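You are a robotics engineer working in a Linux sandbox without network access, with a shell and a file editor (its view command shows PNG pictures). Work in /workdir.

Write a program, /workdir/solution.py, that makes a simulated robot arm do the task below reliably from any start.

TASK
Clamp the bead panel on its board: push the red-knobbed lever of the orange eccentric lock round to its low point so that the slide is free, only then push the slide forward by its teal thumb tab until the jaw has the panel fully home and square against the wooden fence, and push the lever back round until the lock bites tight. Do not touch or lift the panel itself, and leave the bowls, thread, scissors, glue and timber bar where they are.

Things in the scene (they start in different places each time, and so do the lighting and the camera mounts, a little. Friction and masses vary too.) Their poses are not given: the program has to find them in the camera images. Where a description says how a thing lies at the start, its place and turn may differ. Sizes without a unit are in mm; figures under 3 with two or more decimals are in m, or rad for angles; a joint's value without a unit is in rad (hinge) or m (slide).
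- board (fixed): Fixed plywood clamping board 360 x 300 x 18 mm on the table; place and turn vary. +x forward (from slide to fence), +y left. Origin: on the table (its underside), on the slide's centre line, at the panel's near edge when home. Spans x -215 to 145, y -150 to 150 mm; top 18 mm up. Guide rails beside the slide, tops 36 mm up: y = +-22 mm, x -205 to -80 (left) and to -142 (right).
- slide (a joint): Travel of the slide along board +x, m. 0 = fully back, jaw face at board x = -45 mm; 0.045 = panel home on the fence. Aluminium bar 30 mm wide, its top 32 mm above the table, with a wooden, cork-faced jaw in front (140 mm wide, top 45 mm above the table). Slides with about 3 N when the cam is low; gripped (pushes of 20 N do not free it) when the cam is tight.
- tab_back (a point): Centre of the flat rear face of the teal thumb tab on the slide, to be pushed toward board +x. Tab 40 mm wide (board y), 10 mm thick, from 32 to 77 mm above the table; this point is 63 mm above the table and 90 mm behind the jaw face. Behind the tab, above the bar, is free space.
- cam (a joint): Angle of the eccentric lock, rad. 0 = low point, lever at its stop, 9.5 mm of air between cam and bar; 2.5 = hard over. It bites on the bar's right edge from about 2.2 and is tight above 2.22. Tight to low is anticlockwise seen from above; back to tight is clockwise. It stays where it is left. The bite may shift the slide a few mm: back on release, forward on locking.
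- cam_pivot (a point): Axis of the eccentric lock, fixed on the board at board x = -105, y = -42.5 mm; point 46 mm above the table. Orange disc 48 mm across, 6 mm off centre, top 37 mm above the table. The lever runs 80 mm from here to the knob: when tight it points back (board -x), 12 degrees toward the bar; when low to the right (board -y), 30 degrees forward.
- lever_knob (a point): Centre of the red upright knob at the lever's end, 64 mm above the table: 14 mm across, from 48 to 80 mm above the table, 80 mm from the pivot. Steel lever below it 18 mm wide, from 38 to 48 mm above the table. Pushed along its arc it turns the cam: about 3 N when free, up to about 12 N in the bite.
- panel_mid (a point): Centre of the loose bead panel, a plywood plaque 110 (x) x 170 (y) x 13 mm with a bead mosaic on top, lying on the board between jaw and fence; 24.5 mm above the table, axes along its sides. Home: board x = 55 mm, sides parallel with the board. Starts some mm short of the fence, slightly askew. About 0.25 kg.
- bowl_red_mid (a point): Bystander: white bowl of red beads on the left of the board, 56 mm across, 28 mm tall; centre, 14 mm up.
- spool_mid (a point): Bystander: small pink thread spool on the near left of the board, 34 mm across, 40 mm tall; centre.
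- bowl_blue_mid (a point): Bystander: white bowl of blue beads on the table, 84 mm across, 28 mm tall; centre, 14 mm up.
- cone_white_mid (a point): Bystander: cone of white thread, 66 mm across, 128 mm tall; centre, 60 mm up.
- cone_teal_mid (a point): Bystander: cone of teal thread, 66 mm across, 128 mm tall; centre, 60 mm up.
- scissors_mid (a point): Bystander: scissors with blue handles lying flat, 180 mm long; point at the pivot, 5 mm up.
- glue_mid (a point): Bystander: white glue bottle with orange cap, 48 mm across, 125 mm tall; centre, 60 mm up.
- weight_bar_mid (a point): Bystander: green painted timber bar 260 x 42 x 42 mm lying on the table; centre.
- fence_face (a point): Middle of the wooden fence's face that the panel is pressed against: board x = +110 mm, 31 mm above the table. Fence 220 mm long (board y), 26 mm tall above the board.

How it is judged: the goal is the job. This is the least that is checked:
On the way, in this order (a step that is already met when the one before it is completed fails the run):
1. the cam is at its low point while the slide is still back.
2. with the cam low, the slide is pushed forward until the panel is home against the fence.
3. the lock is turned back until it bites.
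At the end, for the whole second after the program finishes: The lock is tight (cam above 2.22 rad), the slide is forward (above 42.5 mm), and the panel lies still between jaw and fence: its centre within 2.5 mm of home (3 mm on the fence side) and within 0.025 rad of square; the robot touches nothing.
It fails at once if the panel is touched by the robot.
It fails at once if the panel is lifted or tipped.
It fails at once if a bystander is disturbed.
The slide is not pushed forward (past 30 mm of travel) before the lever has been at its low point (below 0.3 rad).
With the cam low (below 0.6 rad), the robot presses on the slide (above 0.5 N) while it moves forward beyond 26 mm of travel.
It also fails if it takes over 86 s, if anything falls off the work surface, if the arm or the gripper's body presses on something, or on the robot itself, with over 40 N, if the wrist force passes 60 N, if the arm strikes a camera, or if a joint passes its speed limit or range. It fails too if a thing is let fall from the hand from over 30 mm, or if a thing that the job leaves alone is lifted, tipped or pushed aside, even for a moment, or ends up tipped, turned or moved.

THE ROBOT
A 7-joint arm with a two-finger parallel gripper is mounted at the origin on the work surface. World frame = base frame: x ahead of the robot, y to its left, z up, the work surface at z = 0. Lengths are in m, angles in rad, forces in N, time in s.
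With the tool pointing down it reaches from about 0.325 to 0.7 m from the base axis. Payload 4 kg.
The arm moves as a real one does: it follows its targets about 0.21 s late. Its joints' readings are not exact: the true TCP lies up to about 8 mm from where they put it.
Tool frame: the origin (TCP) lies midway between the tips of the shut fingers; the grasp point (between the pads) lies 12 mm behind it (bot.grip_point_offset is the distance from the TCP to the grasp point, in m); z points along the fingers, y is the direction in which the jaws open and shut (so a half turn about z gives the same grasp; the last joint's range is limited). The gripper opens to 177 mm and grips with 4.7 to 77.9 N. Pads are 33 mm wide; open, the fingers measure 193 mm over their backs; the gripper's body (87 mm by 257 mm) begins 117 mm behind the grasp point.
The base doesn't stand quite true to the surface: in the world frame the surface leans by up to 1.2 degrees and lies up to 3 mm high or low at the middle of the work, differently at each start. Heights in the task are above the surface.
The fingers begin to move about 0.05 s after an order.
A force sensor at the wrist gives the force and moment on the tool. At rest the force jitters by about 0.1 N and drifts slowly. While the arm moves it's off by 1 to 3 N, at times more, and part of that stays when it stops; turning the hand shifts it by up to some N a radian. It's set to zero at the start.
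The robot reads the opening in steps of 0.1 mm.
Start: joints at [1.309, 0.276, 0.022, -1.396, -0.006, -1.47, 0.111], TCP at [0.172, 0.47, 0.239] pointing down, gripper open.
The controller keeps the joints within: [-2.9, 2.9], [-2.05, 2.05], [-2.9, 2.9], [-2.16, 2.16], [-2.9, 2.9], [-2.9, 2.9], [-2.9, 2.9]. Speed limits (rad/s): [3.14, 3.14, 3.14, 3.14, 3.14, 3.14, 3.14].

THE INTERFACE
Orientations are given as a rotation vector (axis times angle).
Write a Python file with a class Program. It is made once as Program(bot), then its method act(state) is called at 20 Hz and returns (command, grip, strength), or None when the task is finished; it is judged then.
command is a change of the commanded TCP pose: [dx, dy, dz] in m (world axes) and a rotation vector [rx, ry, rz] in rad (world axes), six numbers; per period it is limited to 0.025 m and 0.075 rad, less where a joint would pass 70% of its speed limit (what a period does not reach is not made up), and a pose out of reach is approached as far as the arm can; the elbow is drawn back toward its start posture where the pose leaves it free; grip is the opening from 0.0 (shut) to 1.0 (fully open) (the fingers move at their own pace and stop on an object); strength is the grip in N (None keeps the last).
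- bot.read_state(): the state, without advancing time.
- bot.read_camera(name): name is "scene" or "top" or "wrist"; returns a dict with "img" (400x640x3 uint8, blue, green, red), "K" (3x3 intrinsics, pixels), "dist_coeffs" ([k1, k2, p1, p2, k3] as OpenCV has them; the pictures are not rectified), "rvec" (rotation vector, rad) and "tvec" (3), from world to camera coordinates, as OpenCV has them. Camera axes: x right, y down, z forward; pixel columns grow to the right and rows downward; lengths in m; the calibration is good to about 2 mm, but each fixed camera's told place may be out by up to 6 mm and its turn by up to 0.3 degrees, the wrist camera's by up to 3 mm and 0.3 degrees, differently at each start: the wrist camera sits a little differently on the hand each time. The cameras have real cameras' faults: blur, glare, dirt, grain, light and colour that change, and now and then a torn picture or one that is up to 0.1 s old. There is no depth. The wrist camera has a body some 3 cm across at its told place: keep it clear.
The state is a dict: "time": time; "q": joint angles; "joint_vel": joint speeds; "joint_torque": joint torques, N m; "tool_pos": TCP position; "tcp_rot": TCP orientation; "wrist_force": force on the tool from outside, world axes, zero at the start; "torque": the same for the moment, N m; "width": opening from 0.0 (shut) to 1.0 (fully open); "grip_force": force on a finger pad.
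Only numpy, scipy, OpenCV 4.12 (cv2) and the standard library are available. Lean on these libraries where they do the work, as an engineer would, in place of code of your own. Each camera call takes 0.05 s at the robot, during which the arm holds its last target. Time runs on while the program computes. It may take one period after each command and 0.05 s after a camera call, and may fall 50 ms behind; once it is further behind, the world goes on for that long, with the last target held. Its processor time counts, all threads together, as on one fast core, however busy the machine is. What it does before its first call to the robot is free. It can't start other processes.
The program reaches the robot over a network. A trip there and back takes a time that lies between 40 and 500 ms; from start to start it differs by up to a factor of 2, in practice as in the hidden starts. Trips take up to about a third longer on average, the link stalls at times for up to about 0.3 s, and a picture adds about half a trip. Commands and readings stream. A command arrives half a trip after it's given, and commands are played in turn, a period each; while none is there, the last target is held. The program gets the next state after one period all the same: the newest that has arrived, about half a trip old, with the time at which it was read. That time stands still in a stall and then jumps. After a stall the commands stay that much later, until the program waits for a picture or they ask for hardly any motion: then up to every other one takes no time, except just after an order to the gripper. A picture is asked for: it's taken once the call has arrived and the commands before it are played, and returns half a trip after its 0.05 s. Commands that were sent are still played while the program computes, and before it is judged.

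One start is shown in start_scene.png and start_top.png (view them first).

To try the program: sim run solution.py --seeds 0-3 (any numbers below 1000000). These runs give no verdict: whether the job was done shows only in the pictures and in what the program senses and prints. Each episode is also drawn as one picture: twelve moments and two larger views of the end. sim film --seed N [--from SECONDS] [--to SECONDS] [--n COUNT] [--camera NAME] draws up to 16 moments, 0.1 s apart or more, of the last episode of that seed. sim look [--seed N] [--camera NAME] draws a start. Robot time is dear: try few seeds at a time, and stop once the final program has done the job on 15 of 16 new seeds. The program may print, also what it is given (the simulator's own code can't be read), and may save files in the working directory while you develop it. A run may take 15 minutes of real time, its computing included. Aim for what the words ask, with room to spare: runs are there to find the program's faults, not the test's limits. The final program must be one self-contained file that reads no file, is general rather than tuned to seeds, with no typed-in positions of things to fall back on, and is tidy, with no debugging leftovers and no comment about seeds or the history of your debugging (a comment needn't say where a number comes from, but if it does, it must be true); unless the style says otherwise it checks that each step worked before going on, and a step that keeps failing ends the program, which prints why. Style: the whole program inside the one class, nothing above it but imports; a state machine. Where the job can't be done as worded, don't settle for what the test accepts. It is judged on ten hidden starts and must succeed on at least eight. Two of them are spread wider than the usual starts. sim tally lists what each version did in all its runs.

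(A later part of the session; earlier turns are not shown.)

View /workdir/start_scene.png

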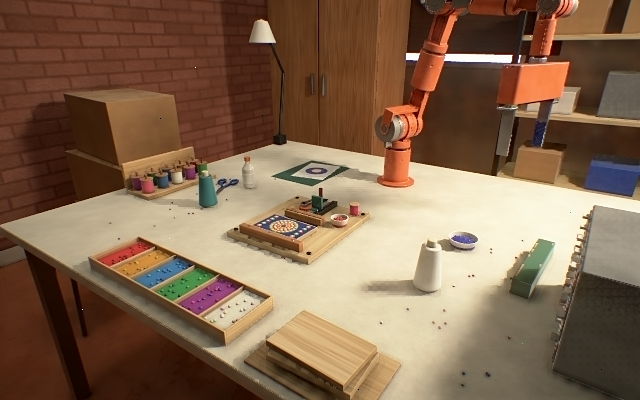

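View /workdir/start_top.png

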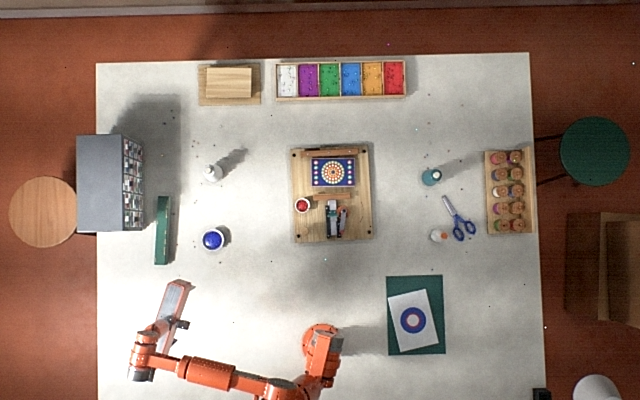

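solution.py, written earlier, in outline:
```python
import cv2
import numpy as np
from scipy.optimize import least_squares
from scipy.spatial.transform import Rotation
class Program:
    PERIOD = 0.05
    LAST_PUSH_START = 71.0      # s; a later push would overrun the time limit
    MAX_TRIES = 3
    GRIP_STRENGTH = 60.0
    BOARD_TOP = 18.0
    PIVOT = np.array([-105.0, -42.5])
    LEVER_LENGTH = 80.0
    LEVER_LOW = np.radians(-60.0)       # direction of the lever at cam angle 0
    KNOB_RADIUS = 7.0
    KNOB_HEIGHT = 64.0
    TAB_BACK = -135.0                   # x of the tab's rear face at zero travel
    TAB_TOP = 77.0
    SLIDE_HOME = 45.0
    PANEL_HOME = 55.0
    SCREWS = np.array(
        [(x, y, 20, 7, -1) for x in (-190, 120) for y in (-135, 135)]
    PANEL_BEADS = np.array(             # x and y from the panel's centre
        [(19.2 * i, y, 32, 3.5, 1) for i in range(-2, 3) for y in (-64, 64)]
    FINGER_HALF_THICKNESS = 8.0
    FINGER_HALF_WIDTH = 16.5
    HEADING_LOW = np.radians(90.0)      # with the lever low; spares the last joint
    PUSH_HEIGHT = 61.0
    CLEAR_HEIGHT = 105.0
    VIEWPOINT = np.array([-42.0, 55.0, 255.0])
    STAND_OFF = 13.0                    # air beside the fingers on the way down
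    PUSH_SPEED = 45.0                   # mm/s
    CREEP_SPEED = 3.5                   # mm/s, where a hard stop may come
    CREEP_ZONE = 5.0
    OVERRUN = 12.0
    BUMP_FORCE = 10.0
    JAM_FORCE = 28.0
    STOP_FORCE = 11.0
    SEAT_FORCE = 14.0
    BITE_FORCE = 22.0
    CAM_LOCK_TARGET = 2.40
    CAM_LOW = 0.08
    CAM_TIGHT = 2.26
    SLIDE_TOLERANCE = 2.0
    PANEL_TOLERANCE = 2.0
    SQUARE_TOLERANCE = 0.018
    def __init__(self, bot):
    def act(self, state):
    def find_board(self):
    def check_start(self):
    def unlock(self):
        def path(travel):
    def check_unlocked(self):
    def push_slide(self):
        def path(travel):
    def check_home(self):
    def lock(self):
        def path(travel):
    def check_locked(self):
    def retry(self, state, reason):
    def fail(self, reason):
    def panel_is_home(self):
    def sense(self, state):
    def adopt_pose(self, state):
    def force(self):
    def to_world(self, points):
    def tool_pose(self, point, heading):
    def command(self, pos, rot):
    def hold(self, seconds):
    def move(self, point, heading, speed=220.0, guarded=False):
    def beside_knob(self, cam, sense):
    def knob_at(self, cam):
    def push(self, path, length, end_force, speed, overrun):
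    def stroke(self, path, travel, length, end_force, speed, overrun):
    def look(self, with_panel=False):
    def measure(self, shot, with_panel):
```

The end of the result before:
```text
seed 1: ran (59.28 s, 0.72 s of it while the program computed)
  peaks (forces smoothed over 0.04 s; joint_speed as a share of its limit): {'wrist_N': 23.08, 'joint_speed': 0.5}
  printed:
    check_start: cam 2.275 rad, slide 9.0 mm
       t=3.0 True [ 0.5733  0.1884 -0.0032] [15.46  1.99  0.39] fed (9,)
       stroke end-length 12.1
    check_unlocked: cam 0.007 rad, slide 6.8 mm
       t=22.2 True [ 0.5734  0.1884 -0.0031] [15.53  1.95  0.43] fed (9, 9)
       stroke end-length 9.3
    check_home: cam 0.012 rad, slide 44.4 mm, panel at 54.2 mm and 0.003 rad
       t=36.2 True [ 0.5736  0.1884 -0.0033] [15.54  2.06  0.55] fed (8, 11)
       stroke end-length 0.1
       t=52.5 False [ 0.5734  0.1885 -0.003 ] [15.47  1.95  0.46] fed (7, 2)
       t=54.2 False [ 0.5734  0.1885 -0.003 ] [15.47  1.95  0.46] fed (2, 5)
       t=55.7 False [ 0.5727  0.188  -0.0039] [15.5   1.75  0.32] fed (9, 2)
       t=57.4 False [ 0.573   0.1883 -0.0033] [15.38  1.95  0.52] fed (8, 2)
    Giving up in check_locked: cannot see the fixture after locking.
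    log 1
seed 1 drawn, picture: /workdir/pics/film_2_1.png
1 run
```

```bash
cd /workdir; cat > dev/v.py <<'E'
import sys,pickle,cv2,numpy as np
sys.path.insert(0,'.');from solution import Program
sh,tr=pickle.load(open(f'dev/d/run{sys.argv[1]}.pkl','rb'))
w=[s[2]['img'] for s in sh if s[0]=='wrist'][:6]
while len(w)%2: w.append(w[0]*0)
cv2.imwrite('a.png',cv2.resize(np.vstack([np.hstack(w[i:i+2]) for i in range(0,len(w),2)]),None,fx=1.3,fy=1.3,interpolation=cv2.INTER_CUBIC))
if len(sys.argv)>2:
  for i,(n,st,tp,trot,bp,br) in enumerate(tr):
    if bp is None or i%int(sys.argv[2]): continue
    a=br.inv().apply(st['tool_pos']-bp)*1e3;c=br.inv().apply(tp-bp)*1e3
    if a[2]>90: continue
    f=br.inv().apply(st['wrist_force'])
    ang=lambda a:(np.radians(300)-np.arctan2(a[1]+42.5,a[0]+105)%(2*np.pi))*80
    print(f"{n[:6]} {st['time']:.2f} cmd {c.round(1)} is {a.round(1)} arc {ang(c):.1f} {ang(a):.1f} F {f.round(1)}")
E
python3 dev/v.py 1 4
```

View /workdir/a.png

View /workdir/pics/film_2_1.png

```text
unlock 5.78 cmd [-175.4   -1.4   62.6] is [-175.6   -2.1   82.3] arc 209.8 209.2 F [-3.6  1.2 -0.4]
unlock 5.99 cmd [-175.4   -1.4   61. ] is [-175.6   -2.2   72.4] arc 209.8 209.1 F [-4.7  1.  -0.1]
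unlock 6.19 cmd [-175.4   -1.4   61. ] is [-175.7   -2.1   65.2] arc 209.8 209.1 F [-3.8  1.6 -0.3]
unlock 6.39 cmd [-175.7   -2.    61. ] is [-175.7   -2.    62.1] arc 209.2 209.1 F [-4.1  1.4 -0.1]
unlock 6.59 cmd [-176.8   -4.1   61. ] is [-175.7   -2.1   61.3] arc 206.8 209.1 F [-3.6  1.3 -0.2]
unlock 6.79 cmd [-177.8   -6.3   61. ] is [-176.1   -2.5   60.6] arc 204.4 208.6 F [-3.6  1.3 -0.3]
unlock 6.99 cmd [-178.8   -8.6   61. ] is [-177.1   -4.3   60.1] arc 202.0 206.5 F [-3.3  1.1 -0. ]
unlock 7.18 cmd [-179.7  -10.8   61. ] is [-177.9   -6.2   60.9] arc 199.7 204.5 F [-4.1  1.4 -0.5]
unlock 7.39 cmd [-180.5  -13.1   61. ] is [-178.7   -8.5   61.2] arc 197.3 202.1 F [-3.9  0.7 -0.2]
unlock 7.59 cmd [-181.2  -15.4   61. ] is [-179.6  -10.7   61.3] arc 194.9 199.8 F [-3.6  1.  -0.3]
unlock 7.79 cmd [-181.9  -17.7   61. ] is [-180.5  -13.    61.3] arc 192.5 197.4 F [-3.7  0.8  0.3]
unlock 7.99 cmd [-182.5  -20.    61. ] is [-181.2  -15.3   61.3] arc 190.1 195.0 F [-3.3  0.9  0.6]
unlock 8.20 cmd [-183.1  -22.4   61. ] is [-181.6  -16.1   61.3] arc 187.7 194.1 F [-3.3  5.3  0.2]
unlock 8.39 cmd [-183.7  -25.5   61. ] is [-182.4  -18.6   61.3] arc 184.6 191.6 F [-3.8  5.2  0.8]
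unlock 8.59 cmd [-184.3  -29.6   61. ] is [-183.3  -21.8   61.3] arc 180.5 188.2 F [-3.7  5.1  0.3]
unlock 8.78 cmd [-184.8  -35.1   61. ] is [-184.   -25.    61.3] arc 175.0 185.0 F [-3.3  4.9  0.3]
unlock 9.00 cmd [-184.8  -42.4   61. ] is [-184.8  -29.1   61.3] arc 167.6 180.8 F [-4.3  4.5  0.8]
unlock 9.19 cmd [-183.9  -51.3   61. ] is [-185.5  -34.    61.2] arc 158.7 176.0 F [-4.5  4.5  2.2]
unlock 9.39 cmd [-182.1  -60.    61. ] is [-185.9  -40.9   61.2] arc 149.7 169.2 F [-5.9  4.4  1.9]
unlock 9.59 cmd [-179.3  -68.4   61. ] is [-185.7  -49.4   61.1] arc 140.7 160.7 F [-5.3  4.3  3.5]
unlock 9.79 cmd [-175.6  -76.4   61. ] is [-184.9  -57.9   61.2] arc 131.7 152.3 F [-2.8  3.6  2. ]
unlock 9.99 cmd [-171.  -84.   61.] is [-182.7  -66.5   61.3] arc 122.7 143.6 F [-4.3  3.6  0.5]
unlock 10.19 cmd [-165.7  -90.9   61. ] is [-179.8  -75.    61.3] arc 113.7 134.7 F [-4.3  3.5  2.5]
unlock 10.40 cmd [-159.6  -97.2   61. ] is [-175.8  -83.5   61.4] arc 104.6 125.5 F [-4.9  2.1  2.4]
unlock 10.58 cmd [-152.8 -102.7   61. ] is [-171.4  -90.5   61.4] arc 95.6 117.5 F [-5.   2.1  2.9]
unlock 10.79 cmd [-145.5 -107.4   61. ] is [-165.7  -97.5   61.3] arc 86.6 108.6 F [-5.2  2.1  2.4]
unlock 10.99 cmd [-137.8 -111.2   61. ] is [-159.5 -103.6   61.2] arc 77.5 100.1 F [-4.9  0.5  2.3]
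unlock 11.20 cmd [-129.7 -114.1   61. ] is [-152.3 -109.2   61.1] arc 68.4 91.2 F [-5.2  0.6  2. ]
unlock 11.39 cmd [-121.3 -116.1   61. ] is [-145.  -114.1   61.2] arc 59.4 82.6 F [-4.   0.2  1.3]
unlock 11.59 cmd [-112.8 -117.1   61. ] is [-137.1 -118.2   61.4] arc 50.3 73.9 F [-4.8  0.6  2. ]
unlock 11.79 cmd [-104.7 -117.2   61. ] is [-128.9 -121.4   61.5] arc 41.6 65.4 F [-3.6 -0.1  2.3]
unlock 12.00 cmd [ -98.6 -116.7   61. ] is [-120.3 -123.8   61.6] arc 35.0 56.7 F [-2.9 -0.9  1.8]
unlock 12.19 cmd [ -94.1 -116.    61. ] is [-112.5 -125.1   61.7] arc 30.1 49.1 F [-3.4  0.7  2.8]
unlock 12.39 cmd [ -90.9 -115.3   61. ] is [-105.8 -125.6   61.9] arc 26.6 42.6 F [-2.7 -0.2  2.2]
unlock 12.59 cmd [ -88.6 -114.7   61. ] is [ -98.4 -122.    61.4] arc 24.0 35.2 F [-1.9 -0.5  0.7]
unlock 12.80 cmd [ -86.9 -114.2   61. ] is [ -93.1 -118.5   61.2] arc 22.1 29.5 F [-2.2 -1.3  0.2]
unlock 12.99 cmd [ -85.6 -113.8   61. ] is [ -90.  -116.3   61.2] arc 20.7 25.8 F [-1.8 -2.   0.3]
unlock 13.18 cmd [ -84.8 -113.5   61. ] is [ -87.5 -114.5   61.3] arc 19.7 22.9 F [-2.  -1.   0.3]
unlock 13.39 cmd [ -84.1 -113.3   61. ] is [ -86.2 -114.1   61.3] arc 18.9 21.4 F [-2.  -0.4  0.2]
unlock 13.59 cmd [ -83.5 -113.1   61. ] is [ -85.3 -113.9   61.3] arc 18.2 20.4 F [-2.2 -0.4  0.2]
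unlock 13.79 cmd [ -82.9 -112.9   61. ] is [ -84.6 -113.7   61.3] arc 17.5 19.6 F [-1.9  0.2 -0.1]
unlock 14.00 cmd [ -82.2 -112.7   61. ] is [ -84.  -113.6   61.3] arc 16.8 18.9 F [-2.2  0.5  0.1]
unlock 14.19 cmd [ -81.6 -112.4   61. ] is [ -83.4 -113.4   61.3] arc 16.1 18.2 F [-2.   0.5  0.6]
unlock 14.38 cmd [ -81.  -112.2   61. ] is [ -82.7 -113.2   61.3] arc 15.4 17.5 F [-2.7  0.5  0.2]
unlock 14.59 cmd [ -80.4 -111.9   61. ] is [ -82.1 -113.    61.3] arc 14.7 16.7 F [-2.2  0.8 -0. ]
unlock 14.78 cmd [ -79.8 -111.7   61. ] is [ -81.5 -112.8   61.3] arc 13.9 16.1 F [-2.1  0.5 -0. ]
unlock 14.99 cmd [ -79.2 -111.4   61. ] is [ -80.9 -112.6   61.3] arc 13.2 15.3 F [-2.3  0.4  0.3]
unlock 15.19 cmd [ -78.6 -111.2   61. ] is [ -80.2 -112.4   61.3] arc 12.5 14.6 F [-2.4  0.2 -0. ]
unlock 15.39 cmd [ -78.  -110.9   61. ] is [ -79.7 -112.2   61.3] arc 11.8 14.0 F [-2.1  0.2  0.1]
unlock 15.59 cmd [ -77.4 -110.7   61. ] is [ -79.1 -112.    61.3] arc 11.1 13.3 F [-2.4  0.2 -0.2]
unlock 15.80 cmd [ -76.8 -110.4   61. ] is [ -78.4 -111.7   61.3] arc 10.4 12.6 F [-2.2  0.4 -0.3]
unlock 15.99 cmd [ -76.2 -110.1   61. ] is [ -77.8 -111.5   61.3] arc 9.7 11.9 F [-2.5  0.1  0. ]
unlock 16.20 cmd [ -75.6 -109.8   61. ] is [ -77.2 -111.2   61.3] arc 9.0 11.2 F [-2.5  0.1  0.2]
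unlock 16.40 cmd [ -75.  -109.5   61. ] is [ -76.6 -111.    61.3] arc 8.3 10.4 F [-2.1 -0.2  0.2]
unlock 16.59 cmd [ -74.4 -109.2   61. ] is [ -76.6 -111.1   61.3] arc 7.5 10.5 F [-3.2  0.4  0.9]
unlock 16.78 cmd [ -73.9 -108.9   61. ] is [ -76.6 -111.1   61.3] arc 6.8 10.5 F [-4.5 -0.1  1.8]
unlock 16.99 cmd [ -73.3 -108.6   61. ] is [ -76.6 -111.2   61.2] arc 6.1 10.5 F [-5.6 -0.4  2.6]
unlock 17.18 cmd [ -72.7 -108.3   61. ] is [ -76.6 -111.2   61.2] arc 5.4 10.5 F [-6.1 -0.4  3.2]
unlock 17.39 cmd [ -72.1 -108.    61. ] is [ -76.6 -111.3   61.2] arc 4.7 10.5 F [-7.2 -0.8  3.7]
unlock 17.58 cmd [ -71.6 -107.7   61. ] is [ -76.5 -111.4   61.1] arc 4.0 10.6 F [-8.1 -0.5  4.5]
unlock 17.79 cmd [ -71.  -107.4   61. ] is [ -76.5 -111.5   61.1] arc 3.3 10.6 F [-9.1 -0.1  5.2]
unlock 17.99 cmd [ -70.4 -107.    61. ] is [ -76.5 -111.6   61.1] arc 2.6 10.6 F [-10.3  -0.2   5.9]
unlock 18.18 cmd [ -69.9 -106.7   61. ] is [ -76.5 -111.6   61.1] arc 1.9 10.6 F [-11.2  -0.8   6.8]
unlock 18.40 cmd [ -69.9 -106.7   61. ] is [ -76.5 -111.7   61. ] arc 1.9 10.7 F [-12.1  -1.3   7.5]
unlock 18.59 cmd [ -69.9 -106.7   61. ] is [ -76.5 -111.7   61. ] arc 1.9 10.7 F [-13.2  -1.2   7.9]
unlock 18.79 cmd [ -74.4 -109.    61. ] is [ -76.5 -111.8   61. ] arc 7.4 10.7 F [-13.3  -1.5   8.1]
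unlock 18.99 cmd [ -80.4 -111.9   61. ] is [ -76.6 -111.7   61. ] arc 14.6 10.7 F [-12.6  -1.4   7.7]
unlock 19.19 cmd [ -80.7 -112.1   61. ] is [ -76.6 -111.4   61.1] arc 15.1 10.6 F [-8.  -0.3  5.3]
unlock 19.39 cmd [ -80.7 -112.1   70.5] is [ -76.6 -110.8   61.1] arc 15.1 10.4 F [-1.1 -0.7  2.8]
unlock 19.59 cmd [ -80.7 -112.1   95.5] is [ -77.6 -107.    60.7] arc 15.1 9.7 F [ 1.6  2.2 -0.1]
check_ 19.80 cmd [ -80.7 -111.7  105.4] is [ -82.  -110.1   66.5] arc 14.8 15.6 F [-0.1  0.8  0.3]
check_ 19.99 cmd [ -78.6 -102.8  113.3] is [ -81.2 -111.3   87.2] arc 8.9 15.2 F [1.2 1.1 0.1]
push_s 25.02 cmd [-157.7    0.    61.7] is [-1.585e+02 -1.000e-01  8.010e+01] arc 221.8 221.1 F [-2.8  0.   0. ]
push_s 25.23 cmd [-157.7   -0.    61. ] is [-158.6   -0.2   70.7] arc 221.8 221.0 F [-3.   0.5 -0. ]
push_s 25.42 cmd [-157.7   -0.    61. ] is [-158.6   -0.2   64.8] arc 221.8 221.0 F [-3.2  0.5  0.1]
push_s 25.62 cmd [-156.5    0.    61. ] is [-158.5   -0.2   62.6] arc 222.7 221.0 F [-2.7  0.5 -0.2]
push_s 25.82 cmd [-154.1   -0.    61. ] is [-158.5   -0.2   62.1] arc 224.6 221.0 F [-2.7  0.5  0. ]
push_s 26.02 cmd [-151.7   -0.    61. ] is [-158.5   -0.4   61.6] arc 226.6 220.9 F [-2.8  0.3  0. ]
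push_s 26.22 cmd [-149.3    0.    61. ] is [-156.8   -0.5   61.1] arc 228.7 222.1 F [-2.5  0.6 -0.2]
push_s 26.42 cmd [-146.9   -0.    61. ] is [-153.5   -0.3   61.7] arc 231.0 224.8 F [-3.2  0.2 -0.2]
push_s 26.62 cmd [-144.5   -0.    61. ] is [-151.    -0.3   61.9] arc 233.3 227.0 F [-2.8  0.4 -0.3]
push_s 26.82 cmd [-142.1   -0.    61. ] is [-148.6   -0.3   62. ] arc 235.8 229.1 F [-3.2  0.1  0.1]
push_s 27.02 cmd [-139.7    0.    61. ] is [-146.2   -0.3   62. ] arc 238.4 231.4 F [-2.9  0.6 -0.1]
push_s 27.22 cmd [-137.3    0.    61. ] is [-143.8   -0.3   62.1] arc 241.2 233.8 F [-2.9  0.1 -0.1]
push_s 27.42 cmd [-134.8    0.    61. ] is [-141.4   -0.2   62.1] arc 244.3 236.3 F [-2.9  0.6 -0.1]
push_s 27.62 cmd [-131.8    0.    61. ] is [-140.1   -0.3   61.9] arc 248.3 237.7 F [-6.1  0.8  2.9]
push_s 27.80 cmd [-128.8   -0.    61. ] is [-137.3   -0.2   61.9] arc 252.4 241.0 F [-6.4  0.7  2.4]
push_s 28.02 cmd [-125.8    0.    61. ] is [-133.9   -0.2   62. ] arc 256.9 245.3 F [-6.   0.8  2.5]
push_s 28.22 cmd [-122.8   -0.    61. ] is [-130.8   -0.2   62. ] arc 261.5 249.5 F [-5.8  1.2  2. ]
push_s 28.42 cmd [-119.8    0.    61. ] is [-128.    -0.2   62. ] arc 266.5 253.3 F [-7.4  0.7  3.3]
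push_s 28.62 cmd [-117.   -0.   61.] is [-124.8   -0.2   62.1] arc 271.3 258.2 F [-7.3  1.1  3.3]
push_s 28.82 cmd [-114.9   -0.    61. ] is [-1.217e+02 -1.000e-01  6.210e+01] arc 275.0 263.2 F [-7.   1.3  3.6]
push_s 29.02 cmd [-113.3   -0.    61. ] is [-1.186e+02 -1.000e-01  6.210e+01] arc 277.7 268.3 F [-6.9  1.6  4.1]
push_s 29.22 cmd [-112.2   -0.    61. ] is [-1.164e+02 -1.000e-01  6.210e+01] arc 279.7 272.2 F [-7.3  1.9  3.9]
push_s 29.43 cmd [-111.4   -0.    61. ] is [-114.7   -0.2   62. ] arc 281.2 275.1 F [-7.3  1.7  3.8]
push_s 29.62 cmd [-110.7   -0.    61. ] is [-113.5   -0.2   62. ] arc 282.5 277.3 F [-7.   1.6  3.7]
push_s 29.82 cmd [-110.    0.   61.] is [-112.5   -0.2   62. ] arc 283.8 279.1 F [-7.2  1.6  3.6]
push_s 30.02 cmd [-109.3    0.    61. ] is [-111.8   -0.2   62.1] arc 285.1 280.5 F [-7.3  1.6  3.7]
push_s 30.22 cmd [-108.6    0.    61. ] is [-111.1   -0.2   62.1] arc 286.4 281.8 F [-7.2  2.1  3.6]
push_s 30.42 cmd [-107.9   -0.    61. ] is [-110.4   -0.2   62.1] arc 287.8 283.1 F [-6.8  2.3  3.6]
push_s 30.62 cmd [-107.2   -0.    61. ] is [-1.097e+02 -1.000e-01  6.210e+01] arc 289.1 284.4 F [-7.   2.2  4. ]
push_s 30.80 cmd [-106.5   -0.    61. ] is [-109.1   -0.2   62. ] arc 290.4 285.4 F [-7.   2.2  3.6]
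push_s 31.01 cmd [-105.8    0.    61. ] is [-108.4   -0.2   62. ] arc 291.7 286.8 F [-7.   2.1  3.2]
push_s 31.21 cmd [-105.1    0.    61. ] is [-107.7   -0.2   62. ] arc 293.0 288.2 F [-7.1  2.5  3. ]
push_s 31.42 cmd [-104.4    0.    61. ] is [-106.9   -0.2   62. ] arc 294.3 289.5 F [-7.2  2.1  3.3]
push_s 31.62 cmd [-103.7   -0.    61. ] is [-106.2   -0.2   62. ] arc 295.7 290.9 F [-7.4  2.4  3. ]
push_s 31.80 cmd [-103.   -0.   61.] is [-105.6   -0.2   62. ] arc 297.0 292.1 F [-7.5  2.6  2.9]
push_s 32.02 cmd [-102.3    0.    61. ] is [-104.8   -0.2   62.1] arc 298.3 293.6 F [-7.3  2.7  2.8]
push_s 32.21 cmd [-101.6    0.    61. ] is [-104.1   -0.2   62.1] arc 299.6 294.8 F [-7.6  2.7  3.1]
push_s 32.41 cmd [-100.9   -0.    61. ] is [-104.    -0.2   62.1] arc 300.9 295.2 F [-8.8  3.   4.7]
push_s 32.61 cmd [-100.2   -0.    61. ] is [-104.    -0.2   62.1] arc 302.2 295.2 F [-10.5   3.    6.3]
push_s 32.82 cmd [-99.5  -0.   61. ] is [-1.039e+02 -1.000e-01  6.210e+01] arc 303.5 295.2 F [-12.    3.3   8. ]
push_s 33.01 cmd [-98.8  -0.   61. ] is [-103.9   -0.2   62.1] arc 304.8 295.2 F [-13.7   3.4   9.7]
push_s 33.22 cmd [-98.1  -0.   61. ] is [-103.9   -0.2   62.1] arc 306.1 295.2 F [-15.3   3.5  11.3]
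push_s 33.42 cmd [-97.4  -0.   61. ] is [-103.9   -0.2   62.1] arc 307.4 295.3 F [-16.9   3.7  12.8]
push_s 33.62 cmd [-100.6   -0.    61. ] is [-103.9   -0.2   62.1] arc 301.5 295.3 F [-18.5   3.9  14.5]
push_s 33.82 cmd [-108.6   -0.    61. ] is [-103.9   -0.2   62.1] arc 286.5 295.3 F [-19.7   4.   15.9]
push_s 34.02 cmd [-110.2    0.    61. ] is [-103.9   -0.2   62. ] arc 283.4 295.2 F [-14.8   3.4  10.1]
push_s 34.22 cmd [-110.2    0.    65.6] is [-104.2   -0.5   61.3] arc 283.4 294.7 F [-3.   0.5 -0.1]
push_s 34.42 cmd [-110.2    0.    89.5] is [-109.    -1.4   61.7] arc 283.4 285.6 F [-3.3  0.6 -0.3]
push_s 34.62 cmd [-110.2    0.   105. ] is [-110.1   -1.    64.4] arc 283.4 283.5 F [-2.6  0.5 -0.2]
check_ 34.81 cmd [-99.6   8.6 128.4] is [-111.9   -0.7   81.4] arc 301.7 280.1 F [-3.4  0.5 -0.3]
lock 39.85 cmd [ -40.2 -103.2   63.8] is [ -39.8 -103.6   84.6] arc -23.6 -23.6 F [1.1 1.9 0.3]
lock 40.07 cmd [ -40.2 -103.2   61. ] is [ -39.8 -103.6   74.2] arc -23.6 -23.5 F [ 1.5  1.3 -0.2]
lock 40.27 cmd [ -40.2 -103.2   61. ] is [ -39.7 -103.6   68.3] arc -23.6 -23.6 F [2.  1.9 0.1]
lock 40.47 cmd [ -40.2 -103.2   61. ] is [ -39.8 -103.6   63.2] arc -23.6 -23.5 F [1.9 1.7 0.3]
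lock 40.67 cmd [ -42.  -105.1   61. ] is [ -39.9 -103.6   61.4] arc -21.2 -23.5 F [1.9 1.6 0.3]
lock 40.85 cmd [ -43.9 -106.8   61. ] is [ -40.4 -103.6   60.7] arc -18.9 -23.2 F [1.9 1.9 0.2]
lock 41.07 cmd [ -45.9 -108.5   61. ] is [ -41.2 -104.2   60.5] arc -16.5 -22.3 F [2.3 2.  0.5]
lock 41.27 cmd [ -47.9 -110.2   61. ] is [ -41.8 -105.9   60.7] arc -14.2 -20.8 F [1.9 2.  0.5]
lock 41.47 cmd [ -50.  -111.7   61. ] is [ -43.9 -107.6   59.9] arc -11.8 -18.4 F [1.3 1.5 1.1]
lock 41.67 cmd [ -52.1 -113.3   61. ] is [ -46.2 -109.3   59.7] arc -9.5 -15.9 F [ 1.5  1.9 -0.1]
lock 41.86 cmd [ -54.2 -114.7   61. ] is [ -46.3 -110.5   60.7] arc -7.2 -15.0 F [ 2.8  1.9 -0.9]
lock 42.06 cmd [ -56.4 -116.1   61. ] is [ -48.2 -111.8   60.8] arc -4.8 -13.0 F [ 5.6  1.8 -2.9]
lock 42.27 cmd [ -58.6 -117.4   61. ] is [ -51.5 -114.1   61. ] arc -2.5 -9.5 F [ 6.   1.2 -3.2]
lock 42.47 cmd [ -61.3 -119.    61. ] is [ -54.2 -115.8   61.1] arc 0.4 -6.6 F [ 6.2  0.7 -3.8]
lock 42.67 cmd [ -65.  -120.8   61. ] is [ -56.5 -117.2   61.1] arc 4.1 -4.2 F [ 6.   0.6 -3.7]
lock 42.86 cmd [ -70.1 -123.    61. ] is [ -58.8 -118.4   61. ] arc 9.2 -1.9 F [ 5.7 -0.  -4.4]
lock 43.07 cmd [ -77.1 -125.4   61. ] is [ -62.  -120.2   61. ] arc 15.9 1.5 F [ 5.6 -0.8 -4.1]
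lock 43.26 cmd [ -86.1 -127.7   61. ] is [ -65.8 -122.    61.1] arc 24.5 5.2 F [ 5.7 -0.3 -4. ]
lock 43.47 cmd [ -95.7 -128.9   61. ] is [ -71.7 -124.3   61.1] arc 33.3 10.9 F [ 5.4 -0.1 -3.8]
lock 43.67 cmd [-105.2 -129.1   61. ] is [ -79.3 -126.7   61. ] arc 42.1 18.2 F [ 5.2 -1.1 -3. ]
lock 43.87 cmd [-114.7 -128.2   61. ] is [ -88.3 -128.5   61.2] arc 50.9 26.5 F [ 4.3 -0.7 -2.9]
lock 44.07 cmd [-124.1 -126.3   61. ] is [ -97.7 -129.4   61.3] arc 59.8 35.2 F [ 4.1 -0.9 -2.4]
lock 44.26 cmd [-133.1 -123.4   61. ] is [-106.8 -129.3   61.4] arc 68.6 43.6 F [ 3.6 -0.6 -2.8]
lock 44.48 cmd [-141.7 -119.5   61. ] is [-116.9 -128.1   61.5] arc 77.5 53.0 F [ 3.8 -1.  -2.6]
lock 44.67 cmd [-149.8 -114.7   61. ] is [-125.7 -126.1   61.7] arc 86.3 61.3 F [ 3.2 -1.1 -2.5]
lock 44.87 cmd [-157.3 -109.    61. ] is [-134.6 -123.1   61.8] arc 95.2 70.0 F [ 3.5 -2.2 -2.1]
lock 45.06 cmd [-164.1 -102.6   61. ] is [-142.6 -119.6   61.9] arc 104.0 78.2 F [ 3.  -1.6 -1.7]
lock 45.27 cmd [-170.1  -95.5   61. ] is [-150.9 -115.    62.1] arc 112.9 87.0 F [ 2.8 -1.  -1.1]
lock 45.47 cmd [-175.3  -87.8   61. ] is [-158.3 -109.3   62.1] arc 121.8 95.7 F [ 1.9 -1.7 -0.8]
lock 45.67 cmd [-179.6  -79.5   61. ] is [-165.  -103.    62.1] arc 130.7 104.4 F [ 1.4 -2.7 -1.5]
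lock 45.86 cmd [-182.9  -70.9   61. ] is [-170.7  -96.3   62.1] arc 139.6 112.7 F [ 1.  -2.6 -1.4]
lock 46.06 cmd [-185.2  -62.1   61. ] is [-175.9  -88.7   62.1] arc 148.4 121.4 F [ 1.1 -2.3 -1.3]
lock 46.27 cmd [-186.3  -55.    61. ] is [-180.2  -81.2   62.2] arc 155.4 129.5 F [ 0.2 -2.9 -1.5]
lock 46.46 cmd [-186.7  -49.7   61. ] is [-183.4  -73.1   62.1] arc 160.5 137.8 F [-0.3 -2.4 -1.9]
lock 46.67 cmd [-186.8  -45.9   61. ] is [-185.8  -64.7   62. ] arc 164.3 146.1 F [-0.8 -2.6 -2.7]
lock 46.88 cmd [-186.8  -43.1   61. ] is [-187.   -57.9   62. ] arc 167.0 152.7 F [-1.1 -2.7 -1.6]
lock 47.07 cmd [-186.7  -41.    61. ] is [-187.5  -53.3   61.9] arc 169.0 157.1 F [-2.1 -2.7 -1.1]
lock 47.27 cmd [-186.6  -39.5   61. ] is [-187.8  -50.7   61.8] arc 170.5 159.6 F [-3.2 -3.  -0.2]
lock 47.47 cmd [-186.5  -38.4   61. ] is [-187.9  -47.4   61.6] arc 171.6 162.8 F [-3.6 -6.2  1.9]
lock 47.67 cmd [-186.4  -37.6   61. ] is [-188.   -46.1   61.7] arc 172.4 164.0 F [-3.6 -7.5  1.4]
lock 47.87 cmd [-186.4  -36.9   61. ] is [-188.   -44.9   61.6] arc 173.1 165.2 F [-3.4 -8.1  1.4]
lock 48.07 cmd [-186.3  -36.2   61. ] is [-188.   -43.6   61.6] arc 173.8 166.4 F [-3.  -9.3  1.2]
lock 48.27 cmd [-186.2  -35.5   61. ] is [-188.   -43.    61.6] arc 174.4 167.1 F [-3.3 -9.9  1. ]
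lock 48.47 cmd [-186.1  -34.8   61. ] is [-188.   -42.5   61.6] arc 175.1 167.5 F [ -3.3 -10.    1. ]
lock 48.67 cmd [-186.   -34.1   61. ] is [-188.   -42.    61.6] arc 175.8 168.0 F [ -3.6 -10.3   0.5]
lock 48.87 cmd [-185.9  -33.4   61. ] is [-188.   -41.5   61.6] arc 176.5 168.5 F [ -3.2 -10.6   1. ]
lock 49.07 cmd [-185.8  -32.7   61. ] is [-188.   -41.1   61.7] arc 177.2 168.9 F [ -3.3 -11.5   0.9]
lock 49.27 cmd [-185.8  -32.7   61. ] is [-188.   -40.6   61.6] arc 177.2 169.4 F [ -3.3 -11.2   0.6]
lock 49.46 cmd [-185.8  -32.7   61. ] is [-188.   -40.1   61.6] arc 177.2 169.8 F [ -3.2 -11.9   0.2]
lock 49.66 cmd [-186.2  -38.1   61. ] is [-188.   -39.8   61.7] arc 171.8 170.1 F [ -3.3 -12.    0.5]
lock 49.87 cmd [-186.8  -45.3   61. ] is [-188.   -39.8   61.6] arc 164.8 170.1 F [ -3.1 -12.2   0.6]
lock 50.07 cmd [-186.8  -45.8   61. ] is [-187.9  -40.    61.6] arc 164.3 170.0 F [-3.1 -8.4  1. ]
lock 50.27 cmd [-186.8  -45.8   70.5] is [-187.4  -40.7   61.5] arc 164.3 169.3 F [-3.2 -1.9  2.6]
lock 50.47 cmd [-186.8  -45.8   95.5] is [-187.4  -41.3   60.8] arc 164.3 168.7 F [-3.5  0.6  0.4]
check_ 50.67 cmd [-186.   -45.2  105.9] is [-187.7  -43.3   61.8] arc 164.9 166.7 F [-3.   0.7 -0. ]
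check_ 50.87 cmd [-167.8  -32.5  124.7] is [-187.8  -44.8   77.4] arc 180.1 165.3 F [-2.6  0.9  0.2]
```

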